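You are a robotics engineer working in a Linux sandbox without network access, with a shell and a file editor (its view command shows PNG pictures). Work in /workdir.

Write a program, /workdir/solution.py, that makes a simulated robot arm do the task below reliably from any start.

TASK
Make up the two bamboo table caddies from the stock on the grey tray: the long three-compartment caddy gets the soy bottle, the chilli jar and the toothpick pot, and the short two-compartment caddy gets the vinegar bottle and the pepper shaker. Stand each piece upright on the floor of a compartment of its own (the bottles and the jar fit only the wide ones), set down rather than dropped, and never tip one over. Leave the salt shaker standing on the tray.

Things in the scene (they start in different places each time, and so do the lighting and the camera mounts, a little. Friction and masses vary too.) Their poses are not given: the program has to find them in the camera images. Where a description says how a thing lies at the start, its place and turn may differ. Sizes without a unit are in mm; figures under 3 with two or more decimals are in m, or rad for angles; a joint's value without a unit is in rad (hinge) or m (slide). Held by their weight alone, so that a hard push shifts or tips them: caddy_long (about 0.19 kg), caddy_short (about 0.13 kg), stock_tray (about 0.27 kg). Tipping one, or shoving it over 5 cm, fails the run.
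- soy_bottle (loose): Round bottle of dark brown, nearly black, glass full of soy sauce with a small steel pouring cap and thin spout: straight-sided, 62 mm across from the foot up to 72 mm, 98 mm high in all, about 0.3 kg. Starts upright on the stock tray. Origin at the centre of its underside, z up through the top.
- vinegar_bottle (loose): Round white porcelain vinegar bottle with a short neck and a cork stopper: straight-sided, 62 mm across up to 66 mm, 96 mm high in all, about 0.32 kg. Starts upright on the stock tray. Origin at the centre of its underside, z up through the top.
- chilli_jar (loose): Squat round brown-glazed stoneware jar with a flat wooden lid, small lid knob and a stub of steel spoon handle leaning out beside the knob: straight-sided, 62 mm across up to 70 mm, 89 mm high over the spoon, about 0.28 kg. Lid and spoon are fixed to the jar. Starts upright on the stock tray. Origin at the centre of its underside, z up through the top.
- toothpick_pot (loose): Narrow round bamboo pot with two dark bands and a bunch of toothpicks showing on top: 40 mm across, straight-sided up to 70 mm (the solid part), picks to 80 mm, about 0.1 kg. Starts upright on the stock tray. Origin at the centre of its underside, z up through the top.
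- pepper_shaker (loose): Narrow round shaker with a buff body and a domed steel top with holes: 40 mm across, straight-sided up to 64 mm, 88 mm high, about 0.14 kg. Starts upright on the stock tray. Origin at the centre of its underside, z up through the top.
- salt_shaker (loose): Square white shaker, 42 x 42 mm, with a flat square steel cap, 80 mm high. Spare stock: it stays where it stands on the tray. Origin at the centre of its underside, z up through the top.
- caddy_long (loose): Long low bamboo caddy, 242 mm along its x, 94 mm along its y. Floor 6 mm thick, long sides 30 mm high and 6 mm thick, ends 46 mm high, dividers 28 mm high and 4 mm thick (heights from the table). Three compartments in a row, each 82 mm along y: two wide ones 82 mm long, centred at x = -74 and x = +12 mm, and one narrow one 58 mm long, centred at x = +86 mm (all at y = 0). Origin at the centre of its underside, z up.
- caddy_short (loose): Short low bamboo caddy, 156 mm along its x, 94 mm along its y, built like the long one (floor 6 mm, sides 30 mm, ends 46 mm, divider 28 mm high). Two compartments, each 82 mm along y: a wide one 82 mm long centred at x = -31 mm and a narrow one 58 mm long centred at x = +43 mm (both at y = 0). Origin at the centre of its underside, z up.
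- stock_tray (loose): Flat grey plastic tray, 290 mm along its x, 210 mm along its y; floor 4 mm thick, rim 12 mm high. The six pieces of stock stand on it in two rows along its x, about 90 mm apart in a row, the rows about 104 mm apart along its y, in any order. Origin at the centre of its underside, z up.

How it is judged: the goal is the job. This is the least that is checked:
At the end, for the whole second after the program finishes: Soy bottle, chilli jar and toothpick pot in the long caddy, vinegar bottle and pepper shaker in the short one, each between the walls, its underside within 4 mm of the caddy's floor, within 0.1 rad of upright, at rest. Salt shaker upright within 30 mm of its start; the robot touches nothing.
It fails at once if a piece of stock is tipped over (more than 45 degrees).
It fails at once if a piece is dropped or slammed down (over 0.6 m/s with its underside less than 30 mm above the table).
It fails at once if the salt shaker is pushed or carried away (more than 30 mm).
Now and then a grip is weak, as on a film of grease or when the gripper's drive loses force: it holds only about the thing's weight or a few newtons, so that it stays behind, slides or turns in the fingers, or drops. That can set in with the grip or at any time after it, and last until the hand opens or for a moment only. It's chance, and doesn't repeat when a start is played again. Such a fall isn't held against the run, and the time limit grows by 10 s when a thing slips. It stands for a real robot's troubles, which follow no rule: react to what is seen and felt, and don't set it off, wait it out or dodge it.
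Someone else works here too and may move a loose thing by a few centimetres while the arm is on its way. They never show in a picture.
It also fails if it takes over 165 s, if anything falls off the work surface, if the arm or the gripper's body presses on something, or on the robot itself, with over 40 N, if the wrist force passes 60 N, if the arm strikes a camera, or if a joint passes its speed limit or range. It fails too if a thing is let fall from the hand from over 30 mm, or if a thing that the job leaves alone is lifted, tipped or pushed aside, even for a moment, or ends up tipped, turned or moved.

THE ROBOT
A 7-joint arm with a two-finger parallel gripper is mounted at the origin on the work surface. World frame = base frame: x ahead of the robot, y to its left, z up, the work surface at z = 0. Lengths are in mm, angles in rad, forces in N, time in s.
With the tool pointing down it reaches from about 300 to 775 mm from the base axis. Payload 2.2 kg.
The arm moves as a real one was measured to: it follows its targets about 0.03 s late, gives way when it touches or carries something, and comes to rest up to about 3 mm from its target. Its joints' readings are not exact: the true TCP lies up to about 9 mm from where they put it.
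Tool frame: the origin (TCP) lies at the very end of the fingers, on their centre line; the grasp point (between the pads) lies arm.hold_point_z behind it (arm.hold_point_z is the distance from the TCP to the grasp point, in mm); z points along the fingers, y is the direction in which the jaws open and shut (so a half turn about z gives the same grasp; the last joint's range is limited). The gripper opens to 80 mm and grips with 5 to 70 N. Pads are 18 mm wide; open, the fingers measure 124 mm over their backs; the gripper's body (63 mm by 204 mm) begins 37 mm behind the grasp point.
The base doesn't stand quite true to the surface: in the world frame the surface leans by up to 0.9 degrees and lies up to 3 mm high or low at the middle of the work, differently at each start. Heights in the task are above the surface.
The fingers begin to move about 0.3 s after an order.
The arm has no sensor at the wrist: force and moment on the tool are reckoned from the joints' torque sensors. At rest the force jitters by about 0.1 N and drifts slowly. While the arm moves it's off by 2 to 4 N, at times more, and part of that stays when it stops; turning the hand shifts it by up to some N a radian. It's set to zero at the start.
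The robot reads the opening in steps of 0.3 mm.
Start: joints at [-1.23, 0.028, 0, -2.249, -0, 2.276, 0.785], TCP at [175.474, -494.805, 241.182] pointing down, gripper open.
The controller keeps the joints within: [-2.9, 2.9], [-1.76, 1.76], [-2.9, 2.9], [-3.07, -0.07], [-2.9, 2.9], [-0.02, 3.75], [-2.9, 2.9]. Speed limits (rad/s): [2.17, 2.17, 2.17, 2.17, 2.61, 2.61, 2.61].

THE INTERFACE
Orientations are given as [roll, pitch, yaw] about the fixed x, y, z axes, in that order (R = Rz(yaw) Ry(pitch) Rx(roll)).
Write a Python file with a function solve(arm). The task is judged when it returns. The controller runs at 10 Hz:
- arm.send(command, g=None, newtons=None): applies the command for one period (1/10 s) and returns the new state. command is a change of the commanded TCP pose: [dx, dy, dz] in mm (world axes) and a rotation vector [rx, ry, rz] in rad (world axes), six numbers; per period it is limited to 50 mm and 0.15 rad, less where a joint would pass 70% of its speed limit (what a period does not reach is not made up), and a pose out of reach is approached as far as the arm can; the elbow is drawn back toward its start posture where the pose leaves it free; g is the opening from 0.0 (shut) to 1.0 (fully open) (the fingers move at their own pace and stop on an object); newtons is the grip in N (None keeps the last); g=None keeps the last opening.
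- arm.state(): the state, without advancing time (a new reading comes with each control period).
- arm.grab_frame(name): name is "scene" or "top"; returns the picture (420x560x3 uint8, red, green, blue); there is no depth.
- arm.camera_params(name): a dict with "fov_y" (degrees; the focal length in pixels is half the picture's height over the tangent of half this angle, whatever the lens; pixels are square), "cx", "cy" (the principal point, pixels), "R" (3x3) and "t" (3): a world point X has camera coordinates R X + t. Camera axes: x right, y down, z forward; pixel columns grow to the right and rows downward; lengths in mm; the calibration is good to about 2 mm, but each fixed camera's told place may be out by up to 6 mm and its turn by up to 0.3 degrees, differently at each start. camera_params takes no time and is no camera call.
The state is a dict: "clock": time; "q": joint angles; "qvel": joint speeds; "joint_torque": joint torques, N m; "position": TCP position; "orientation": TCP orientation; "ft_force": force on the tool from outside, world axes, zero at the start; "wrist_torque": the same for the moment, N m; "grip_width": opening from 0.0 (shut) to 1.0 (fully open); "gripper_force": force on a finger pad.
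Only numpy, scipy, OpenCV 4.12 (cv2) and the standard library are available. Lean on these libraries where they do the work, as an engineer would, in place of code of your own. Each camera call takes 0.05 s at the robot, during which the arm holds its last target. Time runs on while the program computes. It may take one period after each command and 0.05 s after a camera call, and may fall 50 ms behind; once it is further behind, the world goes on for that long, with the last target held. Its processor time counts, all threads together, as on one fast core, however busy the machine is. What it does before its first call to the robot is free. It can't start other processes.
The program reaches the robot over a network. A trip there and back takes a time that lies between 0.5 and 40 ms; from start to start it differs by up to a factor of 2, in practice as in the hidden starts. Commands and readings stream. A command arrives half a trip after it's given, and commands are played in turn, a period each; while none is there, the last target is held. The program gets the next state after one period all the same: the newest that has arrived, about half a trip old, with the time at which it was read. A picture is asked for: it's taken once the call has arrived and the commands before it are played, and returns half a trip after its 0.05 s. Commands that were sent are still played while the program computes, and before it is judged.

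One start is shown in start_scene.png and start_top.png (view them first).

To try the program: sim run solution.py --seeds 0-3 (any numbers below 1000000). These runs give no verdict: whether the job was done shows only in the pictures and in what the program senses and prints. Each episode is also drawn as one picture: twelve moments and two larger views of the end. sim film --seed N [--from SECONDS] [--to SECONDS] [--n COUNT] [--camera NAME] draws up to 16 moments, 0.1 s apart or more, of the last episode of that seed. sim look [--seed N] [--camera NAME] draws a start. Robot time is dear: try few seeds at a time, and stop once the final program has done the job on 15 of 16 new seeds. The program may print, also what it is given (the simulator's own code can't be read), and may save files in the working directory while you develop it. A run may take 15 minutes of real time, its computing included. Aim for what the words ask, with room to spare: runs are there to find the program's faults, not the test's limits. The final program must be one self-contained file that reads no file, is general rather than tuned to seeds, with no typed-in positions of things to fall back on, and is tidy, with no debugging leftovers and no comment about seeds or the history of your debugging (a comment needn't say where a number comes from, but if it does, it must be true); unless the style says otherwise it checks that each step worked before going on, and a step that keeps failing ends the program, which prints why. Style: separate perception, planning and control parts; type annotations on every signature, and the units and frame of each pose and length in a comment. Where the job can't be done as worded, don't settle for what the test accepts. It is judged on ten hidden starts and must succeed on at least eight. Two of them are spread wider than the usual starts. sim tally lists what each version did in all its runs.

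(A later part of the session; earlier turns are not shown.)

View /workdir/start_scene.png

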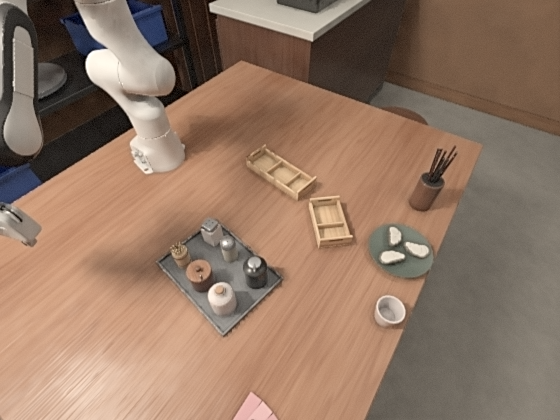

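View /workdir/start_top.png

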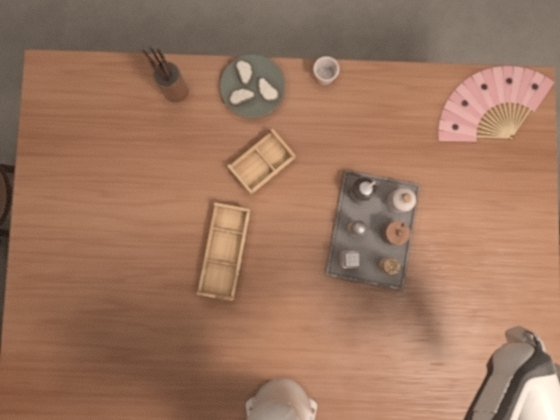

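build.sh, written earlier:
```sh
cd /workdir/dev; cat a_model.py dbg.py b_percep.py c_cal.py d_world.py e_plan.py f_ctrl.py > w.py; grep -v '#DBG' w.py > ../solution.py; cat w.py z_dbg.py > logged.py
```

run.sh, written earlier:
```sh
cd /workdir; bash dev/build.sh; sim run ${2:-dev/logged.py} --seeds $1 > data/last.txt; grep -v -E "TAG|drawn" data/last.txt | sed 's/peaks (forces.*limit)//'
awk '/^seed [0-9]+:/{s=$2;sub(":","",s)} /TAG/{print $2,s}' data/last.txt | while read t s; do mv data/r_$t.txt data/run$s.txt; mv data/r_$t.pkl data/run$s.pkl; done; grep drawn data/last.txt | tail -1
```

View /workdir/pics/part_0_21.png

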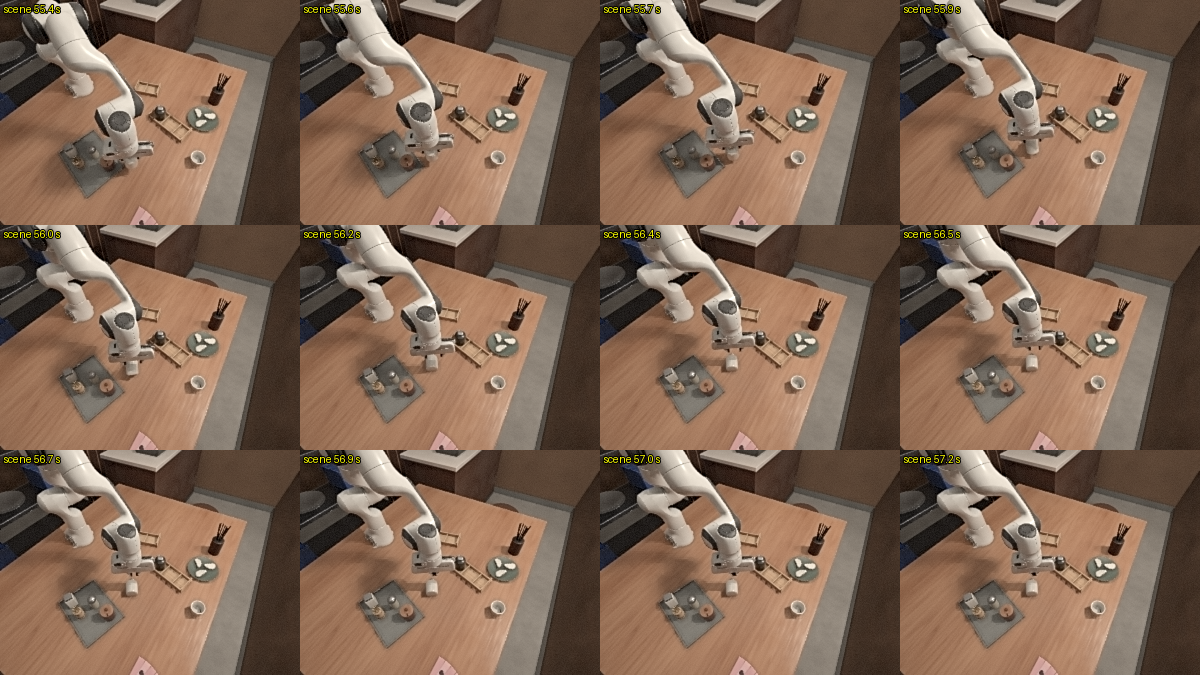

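```bash
cd /workdir; PYTHONPATH=dev python3 - <<'E'
from ed import sub
sub('dev/b_percep.py',('''    peaks = np.argwhere(best == ndimage.maximum_filter(best, 9))
    peaks = peaks[np.argsort(-best[tuple(peaks.T)])[:count]]
    return [np.append(GRID[2 * i, 2 * j], best_yaw[i, j]) for i, j in peaks]
''','''    places, poses = GRID[::2, ::2], []
    best[length(places) > REACH[1] + 50] = -1
    for _ in range(count):
        peak = np.unravel_index(best.argmax(), best.shape)
        poses.append(np.append(places[peak], best_yaw[peak]))
        best[length(places - places[peak]) < 60] = -1
    return poses
'''),('"""Poses at which a map','"""Poses in reach at which a map'))
sub('dev/e_plan.py',("REACH = (310.0, 765.0)  # mm from the base axis\n",""))
sub('dev/a_model.py',("FULL_OPENING = 80.0  # mm between the pads\n","FULL_OPENING = 80.0  # mm between the pads\nREACH = (310.0, 765.0)  # mm from the base axis; the range that moves keep to where they can\n"))
sub('dev/f_ctrl.py',("380.0, 170.0, 90.0","380.0, 130.0, 80.0"),
('''"""Whether the pads are as far apart as the body of this piece is wide."""
        return abs(self.opening - 2 * PIECES[name].radius) < 4.0''','''"""Whether the pads press on something as wide as the body of this piece."""
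        return abs(self.opening - 2 * PIECES[name].radius) < 4.0 and self.state["gripper_force"] > 6.0'''),
("HOVER_HEIGHT), CARRY_SPEED)","HOVER_HEIGHT), 2 * LIFT_SPEED)"),("HOVER_HEIGHT)), CARRY_SPEED)","HOVER_HEIGHT)), 2 * LIFT_SPEED)"))
E
grep -h lowered data/run1[67].txt;  bash dev/run.sh 20-27
```

```text
lowered -0.5939383448341076 [-0.11 -0.3   0.02] 33.1333
lowered -0.5555613952397138 [-0.86  0.51  0.14] 51.6667
lowered -0.8381626851587924 [-0.43  0.44  0.08] 65.0917
lowered -1.2506785504641016 [-0.62  0.49  0.09] 80.3833
lowered -4.311377572911837 [-0.72 -0.27  0.05] 94.2
lowered 0.026323783550040503 [-0.29 -0.36  0.06] 37.325
lowered 3.4015838276753527 [-0.91 -0.05  0.06] 53.475
lowered 4.705029819168452 [-0.73 -0.39  0.09] 68.325
lowered -0.28942245186338056 [-0.46 -0.17  0.06] 82.525
lowered 0.22599988329152865 [-0.65 -0.13  0.13] 97.2083
seed 20: ran (110.62 s, 4.88 s of it while the program computed)
  : {'wrist_N': 9.43, 'joint_speed': 0.52}; upsets: ['caddy_long was moved 26 mm at 15.8 s']
  printed:
    [109.0] Both caddies are made up.
    [109.0] soy(-1.9,-0.7) chi(-2.4,0.4) too(-1.6,-0.9) vin(0.7,0.8) pep(2.5,2.8)
seed 21: ran (116.43 s, 4.32 s of it while the program computed)
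  : {'wrist_N': 9.73, 'joint_speed': 0.52}
  printed:
    [95.8] Moving the toothpick: it slipped; looking again.
    [114.7] Both caddies are made up.
    [114.7] soy(1.0,2.1) chi(0.1,-1.0) too(-0.1,1.4) vin(-1.1,0.4) pep(-1.4,-1.3)
seed 22: ran (106.36 s, 3.21 s of it while the program computed)
  : {'wrist_N': 10.05, 'joint_speed': 0.73}
  printed:
    [104.7] Both caddies are made up.
    [104.7] soy(1.2,1.1) chi(1.3,-2.4) too(-0.6,-0.8) vin(0.3,-1.4) pep(-3.2,-2.9)
seed 23: ran (95.27 s, 3.92 s of it while the program computed)
  : {'wrist_N': 8.95, 'joint_speed': 0.48}; upsets: ['caddy_long was moved 27 mm at 15.0 s']
  printed:
    [93.6] Both caddies are made up.
    [93.6] soy(0.7,-0.1) chi(1.5,-0.6) too(0.9,-0.9) vin(-0.2,1.2) pep(-1.2,1.6)
seed 24: ran (1.7 s, 0.24 s of it while the program computed)
  : {'wrist_N': 0.06, 'joint_speed': 0.0}
  printed:
    [0.0] Stopped: cannot find the short box.
seed 25: ran (108.79 s, 3.48 s of it while the program computed)
  : {'wrist_N': 12.84, 'joint_speed': 0.5}
  printed:
    [75.6] Moving the pepper: the stock is not where it was; looking again.
    [107.2] Both caddies are made up.
    [107.2] soy(2.6,-1.5) chi(0.6,-0.3) too(-1.4,1.5) vin(0.2,-0.7) pep(0.9,-1.7)
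seed 26: ran (109.86 s, 3.73 s of it while the program computed)
  : {'wrist_N': 13.5, 'joint_speed': 0.52}
  printed:
    [108.2] Both caddies are made up.
    [108.2] soy(-1.3,-0.3) chi(-1.5,-0.1) too(-0.1,-0.9) vin(0.3,0.5) pep(0.4,-0.1)
seed 27: ran (99.81 s, 3.88 s of it while the program computed)
  : {'wrist_N': 13.57, 'joint_speed': 0.44}; upsets: ['caddy_long was moved 32 mm at 15.6 s']
  printed:
    [97.9] Both caddies are made up.
    [97.9] soy(2.2,-0.5) chi(1.6,-0.6) too(1.5,-0.1) vin(-1.3,0.4) pep(-0.2,1.0)
8 run
seed 27 drawn, picture: /workdir/pics/film_42_27.png
```

```bash
cd /workdir; cat data/run24.txt; grep -B12 -A10 "PRINT Mov" data/run25.txt; grep -B4 -A12 "PRINT Mov" data/run21.txt;  python3 - <<'E'
import pickle,numpy as np,cv2,sys
sys.path.insert(0,'dev')
from t1 import *
np.set_printoptions(precision=1,suppress=True,linewidth=200)
d=pickle.load(open('data/run24.pkl','rb'));st,ps,_,q=d['shots'][0];v=View(ps[0],Camera(*d['told'][0]),link_frames(q))
y=np.repeat(np.clip(100+1500*(v.colour[...,2:]-np.median(v.colour[...,2])),0,255),3,2).astype(np.uint8)
cv2.imwrite('pics/z0.png',np.hstack([ps[0],y,np.repeat(np.clip(v.colour[...,1:2]*300,0,255),3,2).astype(np.uint8)])[...,::-1])
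L=pickle.load(open('data/run21.pkl','rb'))['log']
for st,t,p in L:
    if 89<st['clock']<95: print('  %.1f'%st['clock'],p,'%.1f %.1f'%(st['grip_width']*80,st['gripper_force']),st['ft_force'])
L=pickle.load(open('data/run22.pkl','rb'))['log'];i=np.argmax([abs(x[0]['qvel']).max() for x in L])
for st,t,p in L[i-4:i+4]: print(st['clock'],st['q'],st['qvel'],t)
E
cat > dev/weak.py <<'E'
import pickle,sys,numpy as np
for s in sys.argv[1:]:
    L=pickle.load(open(f'data/run{s}.pkl','rb'))['log']
    if not L: continue
    g=np.array([x[0]['gripper_force'] for x in L]);t=np.array([x[0]['clock'] for x in L]);k=np.flatnonzero((g>1)&(g<58)&(t>25));q=np.array([x[0]['q'] for x in L])
    print(s,[("t%.1f"%t[c[0]],len(c),round(np.median(g[c]))) for c in np.split(k,np.flatnonzero(np.diff(k)>1)+1) if len(c)],[round(float(l.split()[1]),1) for l in open(f'data/run{s}.txt') if l.startswith('lowered')],'q4 %.2f q6 %.2f q7 %.2f'%(q[:,3].min(),q[:,5].max(),abs(q[:,6]).max()))
E
python3 dev/weak.py $(seq 20 27)
```

View /workdir/pics/z0.png

```text
tray [585.67 -39.67   0.08] [0.48, 0.26, 0.11]
long [447.89 370.11   0.21] [0.43, 0.33, 0.2, 0.17, 0.08, 0.02]
short [ 502.61 -314.94    1.65] [0.1, 0.07, 0.1, 0.09, 0.02, 0.01]
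PRINT Stopped: cannot find the short box.
   upd vinegar [0. 0. 0.] 0.68 [1. 1.]
lowered -1.3900231739674354 [ 0.6  -0.15  0.06] 72.6917
pick pepper Grasp(waypoint=array([422.66, 146.24,  54.  ,  -0.47]), opening=66, merit=np.float64(21.41900278858434)) lookout [0. 0. 0. 0.] 73.9917
   upd tray [ 1.56 -1.94  0.01] 0.42 [0.68 0.8 ]
   upd long [-0.39  0.   -0.  ] 0.48 [0.99 0.81]
   upd short [0. 0. 0.] 0.51 [1.  0.9]
   upd toothpick [ 1.94 -0.56  0.  ] 0.5 [0. 1.]
   upd pepper [ 0.   11.11  0.  ] 0.48 [0. 1.]
   upd salt [0. 0. 0.] 0.47 [1. 1.]
   upd soy [0.28 0.   0.  ] 0.53 [1. 1.]
   upd vinegar [-0.28  0.    0.  ] 0.68 [1. 1.]
   upd chilli [-0.83 -0.28  0.  ] 0.49 [1. 1.]
PRINT Moving the pepper: the stock is not where it was; looking again.
survey {'pepper'} 75.5917
   upd tray [ 1.17 -2.72  0.01] 0.44 [0.55 1.  ]
   upd long [0. 0. 0.] 0.48 [0.99 0.81]
   upd short [0. 0. 0.] 0.5 [1.  0.9]
   upd toothpick [ 1.39 -1.39  0.  ] 0.51 [0.85 1.  ]
   upd pepper [ 1.11 -2.22  0.  ] 0.37 [1. 1.]
   upd salt [-0.28  0.    0.  ] 0.48 [1. 1.]
   upd soy [-0.28  0.    0.  ] 0.53 [1. 1.]
   upd vinegar [0. 0. 0.] 0.68 [1. 1.]
   upd chilli [0. 0. 0.] 0.48 [1. 1.]
   upd pepper [0.56 0.56 0.  ] 0.43 [1. 1.]
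closed 38.8 61.99850007891655 [ 0.72 -1.02 -0.03]
carry toothpick 546 gap 23.1 115.0
aside 39.40372670807453 [ 380.96 -409.13   68.57] 93.65
PRINT Moving the toothpick: it slipped; looking again.
survey {'toothpick'} 95.75
   upd tray [0. 0. 0.] 0.45 [0.79 0.96]
   upd long [0. 0. 0.] 0.46 [0.98 0.74]
   upd short [0. 0. 0.] 0.36 [1.  0.7]
   upd salt [-1.11  0.83  0.  ] 0.49 [0.34 0.98]
   upd soy [0. 0. 0.] 0.49 [1. 1.]
   upd vinegar [0. 0. 0.] 0.64 [1. 1.]
   upd chilli [0. 0. 0.] 0.51 [1. 1.]
   upd pepper [-0.28  0.    0.  ] 0.44 [1. 1.]
   upd toothpick [0.28 1.11 0.  ] 0.59 [1. 1.]
pick toothpick Grasp(waypoint=array([ 381.03, -407.39,   57.  ,   -0.1 ]), opening=66, merit=np.float64(21.96719618016421)) lookout [-40.45  29.39   0.    -0.02] 97.05
   upd tray [0. 0. 0.] 0.47 [0.69 0.85]
  89.1 [ 375.7 -305.1  128.5] 66.1 0.0 [-0.4  0.5 -0.2]
  89.2 [ 376.4 -337.1  128.3] 66.1 0.0 [-0.4  0.6 -0.6]
  89.3 [ 377.7 -361.7  128.3] 66.1 0.0 [-1.1  1.3 -0.4]
  89.4 [ 378.8 -381.   128.4] 66.1 0.0 [ 0.9  1.5 -0.1]
  89.5 [ 379.4 -395.7  128.3] 66.1 0.0 [-0.4  1.3  1. ]
  89.6 [ 380.  -404.9  128.3] 66.1 0.0 [0.2 1.5 0.7]
  89.7 [ 380.9 -408.3  128.3] 66.1 0.0 [-0.   1.3  0.7]
  90.2 [ 381.7 -407.3  127.7] 66.1 0.0 [-0.8  2.   0.5]
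  90.2 [ 381.8 -407.   127.4] 66.1 0.0 [-0.6  1.9  0.7]
  90.3 [ 381.5 -407.3  127.5] 66.1 0.0 [-0.4  1.8  0.9]
  90.5 [ 381.3 -407.5  127.8] 66.1 0.0 [-0.2  1.9  0.8]
  90.5 [ 380.7 -408.1  128. ] 66.1 0.0 [0.  1.9 1. ]
  90.7 [ 380.5 -408.3  127.8] 66.1 0.0 [0.2 1.5 1. ]
  90.8 [ 380.5 -407.4  124.6] 66.1 0.0 [-0.3  1.4  1.7]
  90.8 [ 380.3 -407.3  118.4] 66.1 0.0 [0.1 1.2 1.3]
  91.0 [ 380.3 -407.6  112.8] 66.1 0.0 [0.3 0.8 0.9]
  91.0 [ 380.3 -407.8  108.6] 66.1 0.0 [0.4 0.6 1.5]
  91.2 [ 380.2 -407.9  104.4] 66.1 0.0 [0.7 0.6 1.8]
  91.2 [ 380.2 -407.9   99.4] 66.1 0.0 [0.1 0.7 1.9]
  91.3 [ 380.1 -407.8   94.3] 66.1 0.0 [0.4 0.8 1.4]
  91.5 [ 380.1 -407.8   89.7] 66.1 0.0 [0.2 1.2 1.9]
  91.5 [ 380.1 -407.9   85.1] 66.1 0.0 [0.3 1.9 2.5]
  91.7 [ 380.2 -408.    80.4] 66.1 0.0 [-0.   1.9  2. ]
  91.8 [ 380.3 -408.1   75.6] 66.1 0.0 [-0.3  1.3  2.1]
  91.8 [ 380.3 -408.1   70.9] 66.1 0.0 [-0.7  2.1  0.9]
  92.0 [ 380.3 -408.2   66.2] 66.1 0.0 [-0.7  1.9  0.9]
  92.0 [ 380.4 -408.2   61.5] 66.1 0.0 [-0.8  2.2  0.3]
  92.2 [ 380.4 -408.3   57.2] 66.1 0.0 [-0.4  1.8 -0.5]
  92.2 [ 380.7 -408.8   56.7] 66.1 0.0 [-0.8  1.4 -0.1]
  92.3 [ 381.3 -409.4   57.3] 66.1 0.0 [-0.8  1.4 -0.7]
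  92.5 [ 381.2 -409.4   57.2] 63.3 0.0 [-0.8  1.5 -0.6]
  92.5 [ 381.2 -409.3   57. ] 54.6 0.0 [-0.7  1.5 -0.7]
  92.7 [ 381.2 -409.3   56.9] 44.6 0.0 [-0.6  1.4 -0.6]
  92.8 [ 381.2 -409.3   57. ] 38.8 62.0 [-0.6  1.4 -0.7]
  92.8 [ 381.2 -409.3   57. ] 38.8 62.0 [-0.5  1.5 -0.8]
  93.0 [ 381.2 -409.5   57.3] 39.4 6.2 [-0.8  1.8 -1.9]
  93.0 [ 381.9 -410.    60.8] 39.7 2.8 [-1.2  1.7 -2.2]
  93.2 [ 382.2 -410.2   68.6] 39.4 2.7 [-0.8  0.4 -0.1]
  93.2 [ 381.7 -409.9   71.2] 39.4 2.7 [-1.   0.1  0.5]
  93.3 [ 380.7 -409.1   69.1] 39.4 2.7 [-0.8  0.4 -0.5]
  93.5 [ 380.9 -409.1   68.7] 39.4 2.7 [-0.6  0.5  0. ]
  93.5 [ 381.  -409.1   68.6] 39.4 2.7 [-0.6  0.7  0.3]
  93.7 [ 381.  -409.1   68.6] 39.4 2.7 [-0.4  0.7  0.3]
  93.8 [ 381.  -409.1   68.5] 39.4 2.7 [-0.6  0.7  0.5]
  93.8 [ 380.8 -409.    67. ] 39.4 2.7 [-0.5  0.5  0.8]
  94.0 [ 380.6 -408.8   63.3] 39.7 2.7 [-1.   0.5  0.2]
  94.0 [ 380.5 -408.5   59.9] 39.7 2.7 [-0.5  0.1  0.7]
  94.2 [ 380.4 -408.3   57.7] 39.7 2.7 [-0.6  0.2  0.9]
  94.2 [ 380.2 -408.2   55.3] 39.7 2.7 [-0.5  0.1  1. ]
  94.3 [ 380.2 -408.1   52.4] 39.7 2.7 [-0.7  0.   1.3]
  94.5 [ 380.3 -408.2   49.8] 39.7 2.7 [-1.   0.4  1.2]
  94.5 [ 380.5 -408.3   49.4] 39.7 2.7 [-0.9  0.8  0.8]
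  94.7 [ 380.7 -408.4   49.6] 39.7 2.7 [-1.2  1.   1.1]
  94.8 [ 380.7 -408.4   49.5] 42.4 0.0 [-0.9  0.8  1.1]
  94.8 [ 380.7 -408.5   49.6] 51.2 0.0 [-0.9  0.8  1.2]
  95.0 [ 380.7 -408.5   49.6] 60.9 0.0 [-1.1  0.8  1.1]
3.4833 [-0.4 -0.3  0.8 -2.9  0.4  2.7  1.6] [-0.1  0.4  0.1 -0.  -0.3  0.4  0.2] [330.   90.  113.4  -0.8]
3.5833 [-0.4 -0.2  0.8 -2.9  0.4  2.7  1.6] [-0.4  0.7  0.3 -0.  -0.6  0.7  0.4] [330.   90.   98.9  -0.8]
3.6833 [-0.5 -0.1  0.8 -2.9  0.3  2.8  1.7] [-0.7  0.9  0.3 -0.  -1.3  0.7  0.8] [330.   90.   84.3  -0.8]
3.7833 [-0.6 -0.   0.9 -2.9  0.1  2.9  1.8] [-0.6  0.8  0.1  0.  -1.8  0.5  1.2] [330.   90.   69.7  -0.8]
3.8833 [-0.6  0.   0.8 -2.9 -0.1  2.9  1.9] [-0.2  0.5 -0.3  0.1 -1.9  0.2  1.3] [330.   90.   55.1  -0.8]
3.9833 [-0.6  0.1  0.8 -2.9 -0.3  2.9  2. ] [ 0.2  0.4 -0.7  0.2 -1.8  0.1  1.3] [330.   90.   40.6  -0.8]
4.0833 [-0.6  0.1  0.7 -2.9 -0.4  2.9  2.2] [ 0.6  0.5 -1.   0.2 -1.6  0.2  1.2] [330.   90.   30.9  -0.8]
4.1833 [-0.5  0.2  0.6 -2.8 -0.6  3.   2.3] [ 0.6  0.4 -0.9  0.1 -0.9  0.2  0.7] [330.   90.   26.   -0.8]
20 [] [0.1, -0.1, 0.9, 0.5, 0.7] q4 -2.90 q6 3.16 q7 2.48
21 [('t93.0', 18, 3)] [-1.3, -1.7, 0.0, -0.9, -0.9] q4 -2.84 q6 3.11 q7 2.27
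22 [('t32.1', 1, 13)] [4.4, -0.5, -0.3, -0.3, -0.2] q4 -2.98 q6 3.13 q7 2.37
23 [] [-0.1, -0.9, 2.7, -1.2, 0.3] q4 -2.60 q6 2.95 q7 2.50
25 [('t45.5', 1, 35), ('t63.7', 89, 55)] [-0.6, 5.8, -1.4, -0.0, 0.1] q4 -2.98 q6 2.95 q7 2.16
26 [] [-0.7, -0.2, -1.1, -1.3, -0.7] q4 -2.86 q6 2.95 q7 2.70
27 [] [-0.0, 0.1, -0.9, -0.4, -0.8] q4 -2.88 q6 2.91 q7 2.14
```

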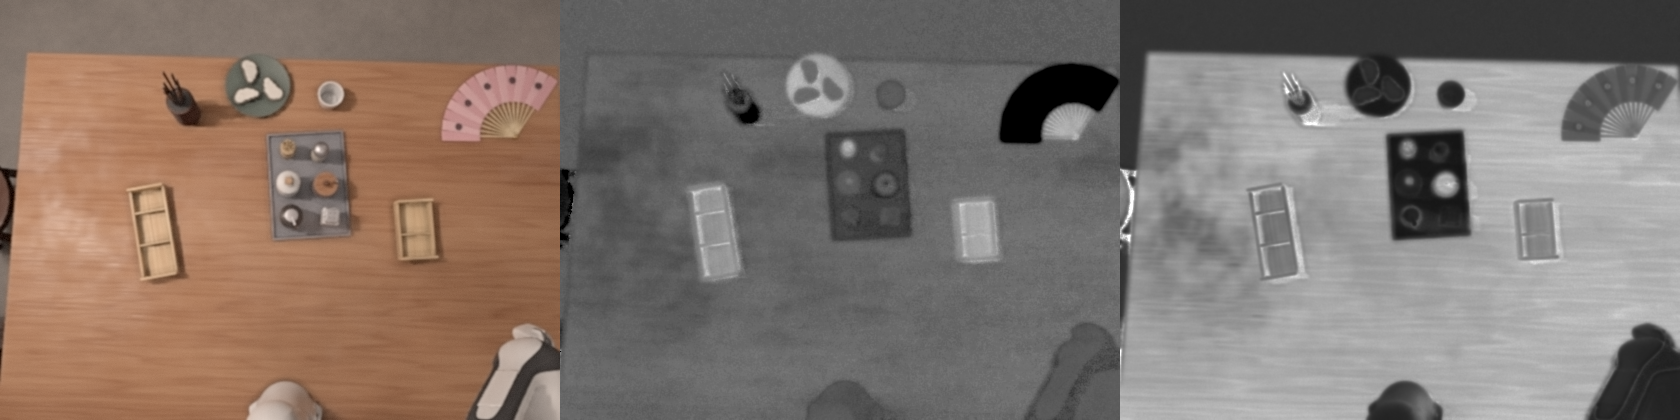

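```bash
cd /workdir; grep -E "pepper|^pick|^carry" data/run25.txt | cut -c1-150| head -30; PYTHONPATH=dev python3 - <<'E'
from ed import sub
sub('dev/b_percep.py',("            evidence = np.clip((colour[..., 2] - table[2]) / 0.025, 0, 1) * (colour[..., 1] > table[1] / 2)",
"""            yellower = colour[..., 2] - cv2.blur(np.clip(colour[..., 2], table[2] - 0.02, table[2] + 0.02), (91, 91))
            evidence = np.clip(yellower / 0.05, 0, 1) * (colour[..., 1] > table[1] / 2)"""),
("(0, 0, flip), 11, 0.1)","(0, 0, flip), 18, 0.17)"))
sub('dev/a_model.py',("REACH = (310.0","REACH = (380.0"))
sub('dev/e_plan.py',("not 340 < length(xy) < 720","not REACH[0] < length(xy) < REACH[1] - 45"),
("        if (not REACH[0] < length(xy) < REACH[1] - 45 or rectangle_distance","        if (not REACH[0] < length(xy) < REACH[1] - 45\n                or rectangle_distance"),
('''def plan_refuge(world: World, name: str, xy: Array) -> Array:
    """The nearest table point (mm) at which a piece can be stood and gripped anew."""''','''def plan_refuge(world: World, name: str, xy: Array, compartments: bool) -> Array:
    """The nearest table point (mm) to stand a piece on: flat ground or, if allowed, its compartment."""'''),
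("    return places[good][length(places[good] - xy).argmin()]","""    places = np.vstack([places[good], *(pose[:2] for pose in free_compartments(world, name) if compartments)])
    return places[length(places - xy).argmin()]"""),
("def plan_place(",'''def free_compartments(world: World, name: str) -> list[Array]:
    """Poses of the empty compartments that a piece may go into."""
    return [pose for pose in world.compartments(name) if piece_gap(pose[:2], world.others(name)) > 20]


def plan_place('''),
("    free = [pose for pose in world.compartments(name) if piece_gap(pose[:2], world.others(name)) > 20]\n    if","    free = free_compartments(world, name)\n    if"),
("    cost += 2 * ~is_flat(world, name, nodes)\n","""    cost += 2 * ~is_flat(world, name, nodes)
    for caddy in set(ORDERS.values()):  # the high end walls leave the least room underneath
        from_end = np.abs(to_local(world.boxes[caddy], nodes)) - (BOXES[caddy].length / 2, 0)
        cost += 4 * (rectangle_distance(from_end, (0, BOXES[caddy].width)) < radius + 5)
"""))
s=open('dev/f_ctrl.py').read()
a=s.index("    def put_aside");b=s.index("    def transfer")
s=s[:a]+'''    def put_aside(self, name: str, opening: float) -> None:
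        """Empty the hand after a failed step: what it still holds is stood on the nearest safe place."""
        hand, world = self.hand, self.world
        slipped = not hand.holds(name)

        def shifted() -> bool:
            return abs(hand.opening - width) > WIDTH_TOLERANCE

        for _ in range(TRIES):
            if not hand.spans(name):
                hand.close()
            width = hand.opening
            DBG("aside", hand.opening, hand.position, hand.state["clock"])  #DBG
            if width < WIDTH_TOLERANCE:
                break
            refuge = np.append(plan_refuge(world, name, hand.target[:2], slipped), hand.target[2:])
            if length(refuge - hand.target) > 2:
                route = plan_carry(world, name, hand.target, refuge)
                route[:, 2] += 0 if hand.spans(name) else 30  # caught by its neck, it hangs lower
                if not (hand.move(route[0], LIFT_SPEED, shifted) and hand.move(route, CARRY_SPEED, shifted)):
                    continue
            hand.set_down(world.floor(refuge[:2]) + PIECES[name].grip_height, shifted)
            if not shifted():
                break
        self.release(name, opening)

'''+s[b:]
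open('dev/f_ctrl.py','w').write(s)
sub('dev/f_ctrl.py',('''        if hand.descend(z + 16, APPROACH_SPEED, BUMP_FORCE, lambda: not hand.holds(name)):
            hand.descend(z - 8, TOUCH_SPEED, TOUCH_FORCE, lambda: not hand.holds(name))
''','''        hand.set_down(z, lambda: not hand.spans(name))
'''),('''#DBG
        if not hand.holds(name):
            raise StepFailed("it slipped")''','''#DBG
        if not hand.spans(name):
            raise StepFailed("it slipped")'''),
("    def open(self",'''    def set_down(self, z: float, stop: Callable[[], bool]) -> None:
        """Descend until the load is felt to stand, expected with the TCP at z (mm), or until stop()."""
        if self.descend(z + 16, APPROACH_SPEED, BUMP_FORCE, stop):
            self.descend(z - 6, TOUCH_SPEED, TOUCH_FORCE, stop)

    def open(self'''),
('''    def holds(self, name: str) -> bool:
        """Whether the pads press on something as wide as the body of this piece."""
        return abs(self.opening - 2 * PIECES[name].radius) < 4.0 and self.state["gripper_force"] > 6.0''','''    def spans(self, name: str) -> bool:
        """Whether the pads are as far apart as the body of this piece is wide."""
        return abs(self.opening - 2 * PIECES[name].radius) < WIDTH_TOLERANCE

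    def holds(self, name: str) -> bool:
        """Whether the pads press firmly on the body of this piece."""
        return self.spans(name) and self.state["gripper_force"] > WEAK_GRIP'''),
("GRIP_FORCE = 62.0  # N","GRIP_FORCE, WEAK_GRIP = 62.0, 9.0  # N on a pad\nWIDTH_TOLERANCE = 4.0  # mm between a piece's width and the opening that holds it"))
E
cat > dev/capture.py <<'E'
import pickle
def solve(arm):
    d={}
    for c in ("scene","top"):
        d[c]=[arm.grab_frame(c)]; d[c+"_p"]=arm.camera_params(c)
    d["state"]=arm.state()
    pickle.dump(d,open("data/cap.pkl","wb"))
E
for s in $(seq 20 89); do sim run dev/capture.py --seeds $s >/dev/null; mv data/cap.pkl data/s$s.pkl; done
cat > dev/t9.py <<'E'
from t1 import *
import w,re
from multiprocessing import Pool
def f(s):
  cv2.setNumThreads(1);d,cams=load(s);q=d['state']['q'];cal=Calibration([cams['top'],cams['scene']]);Q=[];w.DBG=lambda *a:Q.append(a)
  try:
    mk=lambda:[View(d[c][0],k,cal.frames(q)) for c,k in zip(cams,cal.cameras)]
    V=mk();B=find_boxes(V[0]);bs=[max(a[2]) for a in Q];cl=find_clutter(V[0],B);cal.tie(V,B);cal.solve();V=mk();sp=plan_touches(B,cl,*cal.cameras);Q.clear()
    W=World(V,B,cl);P={n:(a,b) for n,a,b in Q[0][0]};M=[v.clear for v in V]
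    fl=[fit_box(n,V,M,W.boxes[n],4,.03)[1]-fit_box(n,V,M,W.boxes[n]+(0,0,np.pi),21,.03)[1] for n in('long','short')]
    im=V[0].from_above(d['top'][0],40).copy();px=lambda xy:np.rint((xy-GRID[0,0])/CELL).astype(np.int32)[...,::-1]
    u=V[0].camera.project(at_height(W.pieces['pepper'][:2],75));u2=V[0].camera.project(at_height(W.pieces['salt'][:2],75))
    tile=np.hstack([cv2.resize(cv2.getRectSubPix(d['top'][0],(32,32),tuple(V[0].camera.project(at_height(W.pieces[n][:2],80)))),(48,48)) for n in PIECES])
    yaw=0;o=[]
    for k in range(5):
        n,g=plan_pick(W,cal.cameras[1],yaw);del W.pieces[n];p=plan_place(W,n,cal.cameras[1],g.waypoint[3]);r=plan_carry(W,n,g.waypoint,p.waypoint);yaw=p.waypoint[3]
        o.append([g.merit,p.merit,piece_gap(r[:,:2],W.pieces).min()-PIECES[n].radius,-r[0,2],-length(r[:,:2]).max(),length(r[:,:2]).min(),min(on_grid(cl,body_axis(x[:2],x[3])).min() for x in r)]);W.pieces[n]=np.append(p.waypoint[:2],0)
    return "%d box%.2f ties%d flip%.2f min%.2f ps%.2f %s %s"%(s,min(bs),len(cal.ties),min(fl),min(a for a,b in P.values()),P['pepper'][0]+P['salt'][0]-P['pepper'][1]-P['salt'][1],np.min(o,0).round().astype(int),W.unsure or ''),tile
  except GiveUp as e: return f"{s} FAIL {e} {Q}",np.zeros((48,288,3),np.uint8)
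R=Pool(4).map(f,range(90))
for r,_ in R: print(r)
cv2.imwrite('pics/z.png',np.vstack([np.hstack([t for _,t in R[i*5:i*5+5]]) for i in range(18)])[...,::-1])
E
bash dev/build.sh; OPENBLAS_NUM_THREADS=1 python3 dev/t9.py
```

View /workdir/pics/z.png

```text
[('soy', 0.55, 0.24), ('vinegar', 0.57, 0.19), ('chilli', 0.5, 0.17), ('toothpick', 0.53, 0.11), ('pepper', 0.42, 0.37), ('salt', 0.51, 0.3)]
   upd pepper [0. 0. 0.] 0.42 [1. 1.]
pick soy Grasp(waypoint=array([528.17, 307.76,  62.  ,   1.33]), opening=80.0, merit=np.float64(19.976652497865363)) lookout [0. 0. 0. 0.] 20.4833
   upd pepper [ 1.39 -0.28  0.  ] 0.4 [1. 1.]
carry soy 761 gap 29.2 115.0
   upd pepper [-2.22 -0.56  0.  ] 0.3 [1.   0.38]
   upd pepper [1.39 0.   0.  ] 0.39 [1.   0.43]
pick vinegar Grasp(waypoint=array([447.04, 263.51,  59.  ,  -0.43]), opening=80.0, merit=np.float64(19.01566284519517)) lookout [0. 0. 0. 0.] 38.5
   upd pepper [1.11 0.28 0.  ] 0.39 [0.98 1.  ]
carry vinegar 941 gap 25.5 115.0
   upd pepper [-0.83  0.28  0.  ] 0.44 [1. 1.]
   upd pepper [-0.83  0.28  0.  ] 0.44 [1. 1.]
pick chilli Grasp(waypoint=array([364.51, 230.1 ,  57.  ,  -0.72]), opening=80.0, merit=np.float64(21.518283276396062)) lookout [0. 0. 0. 0.] 57.8833
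   upd pepper [ 1.11 -0.28  0.  ] 0.42 [1. 1.]
carry chilli 501 gap 21.2 115.0
   upd pepper [-0.56  0.83  0.  ] 0.4 [0.85 0.76]
   upd pepper [-0.56 -9.17  0.  ] 0.39 [1. 0.]
pick pepper Grasp(waypoint=array([422.66, 146.24,  54.  ,  -0.47]), opening=66, merit=np.float64(21.41900278858434)) lookout [0. 0. 0. 0.] 73.9917
   upd pepper [ 0.   11.11  0.  ] 0.48 [0. 1.]
PRINT Moving the pepper: the stock is not where it was; looking again.
survey {'pepper'} 75.5917
   upd pepper [ 1.11 -2.22  0.  ] 0.37 [1. 1.]
pick pepper Grasp(waypoint=array([423.77, 155.13,  54.  ,  -0.45]), opening=66, merit=np.float64(21.27581118789149)) lookout [-15.45  47.55   0.     0
   upd pepper [-1.67  2.5   0.  ] 0.43 [0.3 1. ]
carry pepper 481 gap 22.5 115.0
pick toothpick Grasp(waypoint=array([497.13, 193.54,  57.  ,  -0.35]), opening=66, merit=np.float64(19.54015161795571)) lookout [0. 0. 0. 0.] 91.8833
   upd pepper [0.83 1.11 0.  ] 0.44 [1. 1.]
carry toothpick 322 gap 22.1 115.0
   upd pepper [0. 0. 0.] 0.45 [1. 1.]
   upd pepper [ 0.28 -0.28  0.  ] 0.44 [1. 1.]
0 box0.39 ties3 flip0.08 min0.39 ps0.23 [  20   17   23 -115 -700  368   87] 
1 box0.35 ties3 flip0.05 min0.37 ps0.18 [  20   19   17 -115 -746  457   61] 
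2 box0.39 ties3 flip0.10 min0.49 ps0.36 [  20   21   23 -115 -712  420   61] 
3 box0.41 ties3 flip0.08 min0.43 ps0.16 [  20   19   21 -115 -762  381  114] 
4 box0.35 ties3 flip0.11 min0.35 ps0.18 [  20   20   22 -115 -769  467   54] 
5 box0.45 ties3 flip0.12 min0.47 ps0.22 [  21   20   20 -115 -695  390  108] 
6 box0.43 ties3 flip0.07 min0.43 ps0.29 [  20   20   23 -115 -753  392   69] 
7 box0.41 ties3 flip0.09 min0.43 ps0.18 [  21   20   18 -115 -729  393   58] 
8 box0.39 ties3 flip0.07 min0.44 ps0.29 [  21   19   21 -115 -658  381  158] 
9 box0.41 ties3 flip0.11 min0.47 ps0.33 [  19   19   21 -115 -642  366  108] 
10 box0.39 ties3 flip0.12 min0.42 ps0.25 [  19   19   14 -115 -709  421   64] 
11 box0.46 ties3 flip0.10 min0.49 ps0.36 [  21   20   23 -115 -743  382   98] 
12 box0.42 ties3 flip0.09 min0.43 ps0.17 [  20   19   23 -115 -674  381   63] 
13 box0.33 ties3 flip0.08 min0.43 ps0.23 [  21   20   22 -115 -740  402   60] 
14 box0.44 ties3 flip0.09 min0.39 ps0.17 [  15   18   22 -115 -719  436   58] 
15 box0.37 ties3 flip0.06 min0.43 ps0.26 [  19    6   23 -115 -726  394   12] 
16 box0.42 ties3 flip0.10 min0.39 ps0.19 [  20   20   23 -115 -732  384   59] 
17 box0.39 ties3 flip0.08 min0.50 ps0.43 [  20   17   19 -115 -690  389   84] 
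18 box0.38 ties3 flip0.03 min0.49 ps0.33 [  21   19   21 -115 -781  385   84] 
19 box0.38 ties3 flip0.07 min0.43 ps0.22 [  20   21   23 -115 -662  383  162] 
20 box0.36 ties3 flip0.06 min0.35 ps0.24 [  21   20   22 -115 -717  382  118] 
21 box0.36 ties3 flip0.10 min0.48 ps0.26 [  21   13   23 -115 -737  384   35] 
22 box0.43 ties3 flip0.12 min0.45 ps0.40 [  20   20   23 -115 -749  398   49] 
23 box0.39 ties3 flip0.04 min0.48 ps0.24 [  19   19   23 -115 -705  448   52] 
24 box0.34 ties3 flip0.07 min0.49 ps0.39 [  20   20   22 -115 -676  415   64] 
25 box0.35 ties3 flip0.05 min0.41 ps0.25 [  20   17   15 -115 -699  381   64] 
26 box0.38 ties3 flip0.06 min0.46 ps0.28 [  20   17   18 -115 -730  383   72] 
27 box0.44 ties3 flip0.09 min0.44 ps0.25 [  20   19    7 -178 -654  382  133] 
28 box0.40 ties3 flip0.10 min0.40 ps0.26 [  19   19   19 -115 -768  439   63] 
29 box0.45 ties3 flip0.11 min0.46 ps0.27 [  21   19   15 -115 -691  354   60] 
30 box0.41 ties3 flip0.05 min0.44 ps0.35 [  20   18   23 -115 -747  384   66] 
31 box0.37 ties3 flip0.05 min0.35 ps0.15 [  21   18   22 -115 -682  430   77] 
32 box0.26 ties3 flip0.09 min0.48 ps0.28 [  21   19   23 -115 -739  421   64] 
33 box0.47 ties3 flip0.09 min0.43 ps0.24 [  20   19   23 -115 -668  438   96] 
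34 box0.38 ties3 flip0.02 min0.44 ps0.28 [  21   19   23 -115 -749  449   45] 
35 box0.41 ties3 flip0.10 min0.50 ps0.38 [  20   19   22 -115 -711  382   74] 
36 box0.41 ties3 flip0.13 min0.40 ps0.23 [  21   19   23 -115 -690  435   95] 
37 box0.42 ties3 flip0.07 min0.45 ps0.31 [  18   20   21 -115 -668  387   83] 
38 box0.40 ties3 flip0.00 min0.42 ps0.37 [  18   18   20 -115 -670  393   57] 
39 box0.43 ties3 flip0.04 min0.34 ps0.08 [  21   19   23 -115 -656  382   63] 
40 box0.39 ties3 flip0.07 min0.45 ps0.38 [  21   19   18 -115 -793  444   61] 
41 box0.40 ties3 flip0.06 min0.42 ps0.32 [  21   19   23 -115 -667  364  115] 
42 box0.39 ties3 flip0.08 min0.40 ps0.18 [  19   19   23 -115 -702  387   61] 
43 box0.42 ties3 flip0.08 min0.45 ps0.20 [  20   20   23 -115 -696  382   85] 
44 box0.46 ties3 flip0.07 min0.43 ps0.30 [  16   20   21 -115 -687  435   47] 
45 box0.42 ties3 flip0.11 min0.41 ps0.20 [  20   19   22 -115 -711  381   51] 
46 box0.43 ties3 flip0.09 min0.49 ps0.33 [  21   17   20 -115 -726  384   62] 
47 box0.41 ties3 flip0.11 min0.38 ps0.16 [  18   19   18 -115 -796  382   54] 
48 box0.37 ties3 flip0.07 min0.49 ps0.36 [  21   20   23 -115 -722  382   49] 
49 box0.39 ties3 flip0.07 min0.43 ps0.27 [  20   20   23 -115 -731  382   45] 
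50 box0.43 ties3 flip0.09 min0.45 ps0.26 [  20   18   15 -115 -739  384   87] 
51 box0.43 ties3 flip0.08 min0.49 ps0.34 [  21   18   23 -115 -751  384  100] 
52 box0.39 ties3 flip0.08 min0.37 ps0.27 [  21   14   23 -115 -726  447   90] 
53 box0.39 ties3 flip0.07 min0.47 ps0.25 [  21   18   23 -115 -690  382   94] 
54 box0.43 ties3 flip0.11 min0.41 ps0.18 [  21   18   23 -115 -699  382   63] 
55 box0.42 ties3 flip0.15 min0.54 ps0.46 [  21   21   23 -115 -683  382   67] 
56 box0.44 ties3 flip0.08 min0.40 ps0.26 [  20   19   23 -115 -703  387  160] 
57 box0.45 ties3 flip0.07 min0.40 ps0.28 [  21   18   21 -115 -705  381   89] 
58 box0.38 ties3 flip0.11 min0.44 ps0.29 [  20   20   22 -115 -775  525   48] 
59 box0.41 ties3 flip0.13 min0.43 ps0.13 [  19   21   23 -115 -672  381   77] 
60 box0.37 ties3 flip0.09 min0.45 ps0.18 [  21   20   23 -115 -700  431   44] 
61 box0.35 ties3 flip0.10 min0.41 ps0.32 [  20   18   22 -115 -735  413   48] 
62 box0.46 ties3 flip0.14 min0.46 ps0.32 [  21   19   23 -115 -715  434   62] 
63 box0.39 ties3 flip0.06 min0.45 ps0.37 [  19   19   22 -115 -727  407    0] 
64 box0.44 ties3 flip0.09 min0.40 ps0.20 [  21   19   23 -115 -682  419   63] 
65 box0.40 ties3 flip0.07 min0.47 ps0.22 [  21   21   23 -115 -649  401   84] 
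66 box0.44 ties3 flip0.07 min0.40 ps0.18 [  21   21   21 -115 -709  436   27] 
67 box0.39 ties3 flip0.08 min0.44 ps0.27 [  20   20   23 -115 -724  450   45] 
68 box0.39 ties3 flip0.06 min0.36 ps0.18 [  21   21   23 -115 -677  398   65] 
69 box0.40 ties3 flip0.05 min0.41 ps0.13 [  21   19   21 -115 -736  383   85] 
70 box0.39 ties3 flip0.07 min0.45 ps0.26 [  20   19   23 -115 -727  410   78] 
71 box0.38 ties3 flip0.07 min0.47 ps0.24 [  21   19   23 -115 -695  381   60] 
72 box0.39 ties3 flip0.11 min0.41 ps0.12 [  20   21   21 -115 -760  435   70] 
73 box0.36 ties3 flip0.04 min0.50 ps0.34 [  20   18   23 -115 -733  388   67] 
74 box0.39 ties3 flip0.08 min0.39 ps0.21 [  19   19   23 -115 -728  427   42] 
75 box0.42 ties3 flip0.08 min0.46 ps0.30 [  20   19   21 -115 -695  392   88] 
76 box0.44 ties3 flip0.11 min0.41 ps0.18 [  21   19   22 -115 -676  382  102] 
77 box0.33 ties3 flip0.10 min0.44 ps0.35 [  20   21   23 -115 -713  405   60] 
78 box0.39 ties3 flip0.10 min0.44 ps0.25 [  20   20   18 -115 -753  442   63] 
79 box0.36 ties3 flip0.08 min0.45 ps0.36 [  21   21   19 -115 -669  478   63] 
80 box0.43 ties3 flip0.09 min0.47 ps0.22 [  20   18   23 -115 -715  390   36] 
81 box0.41 ties3 flip0.09 min0.40 ps0.16 [  20   20   23 -115 -671  384   80] 
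82 box0.39 ties3 flip0.08 min0.39 ps0.25 [  21   18   23 -115 -751  385   60] 
83 box0.38 ties3 flip0.07 min0.38 ps0.20 [  20   22   23 -115 -747  436   86] 
84 box0.36 ties3 flip0.05 min0.45 ps0.23 [  20   19   22 -115 -673  408   48] 
85 box0.43 ties3 flip0.08 min0.53 ps0.26 [  19   20   22 -115 -776  390   49] 
86 box0.41 ties3 flip0.06 min0.44 ps0.29 [  20   17   23 -115 -663  382   58] 
87 box0.43 ties3 flip0.10 min0.46 ps0.36 [  21   20   23 -115 -694  434   44] 
88 box0.45 ties3 flip0.09 min0.45 ps0.11 [  20   20   22 -115 -708  443   17] 
89 box0.39 ties3 flip0.10 min0.41 ps0.30 [  20   18   23 -115 -760  404   40]
```

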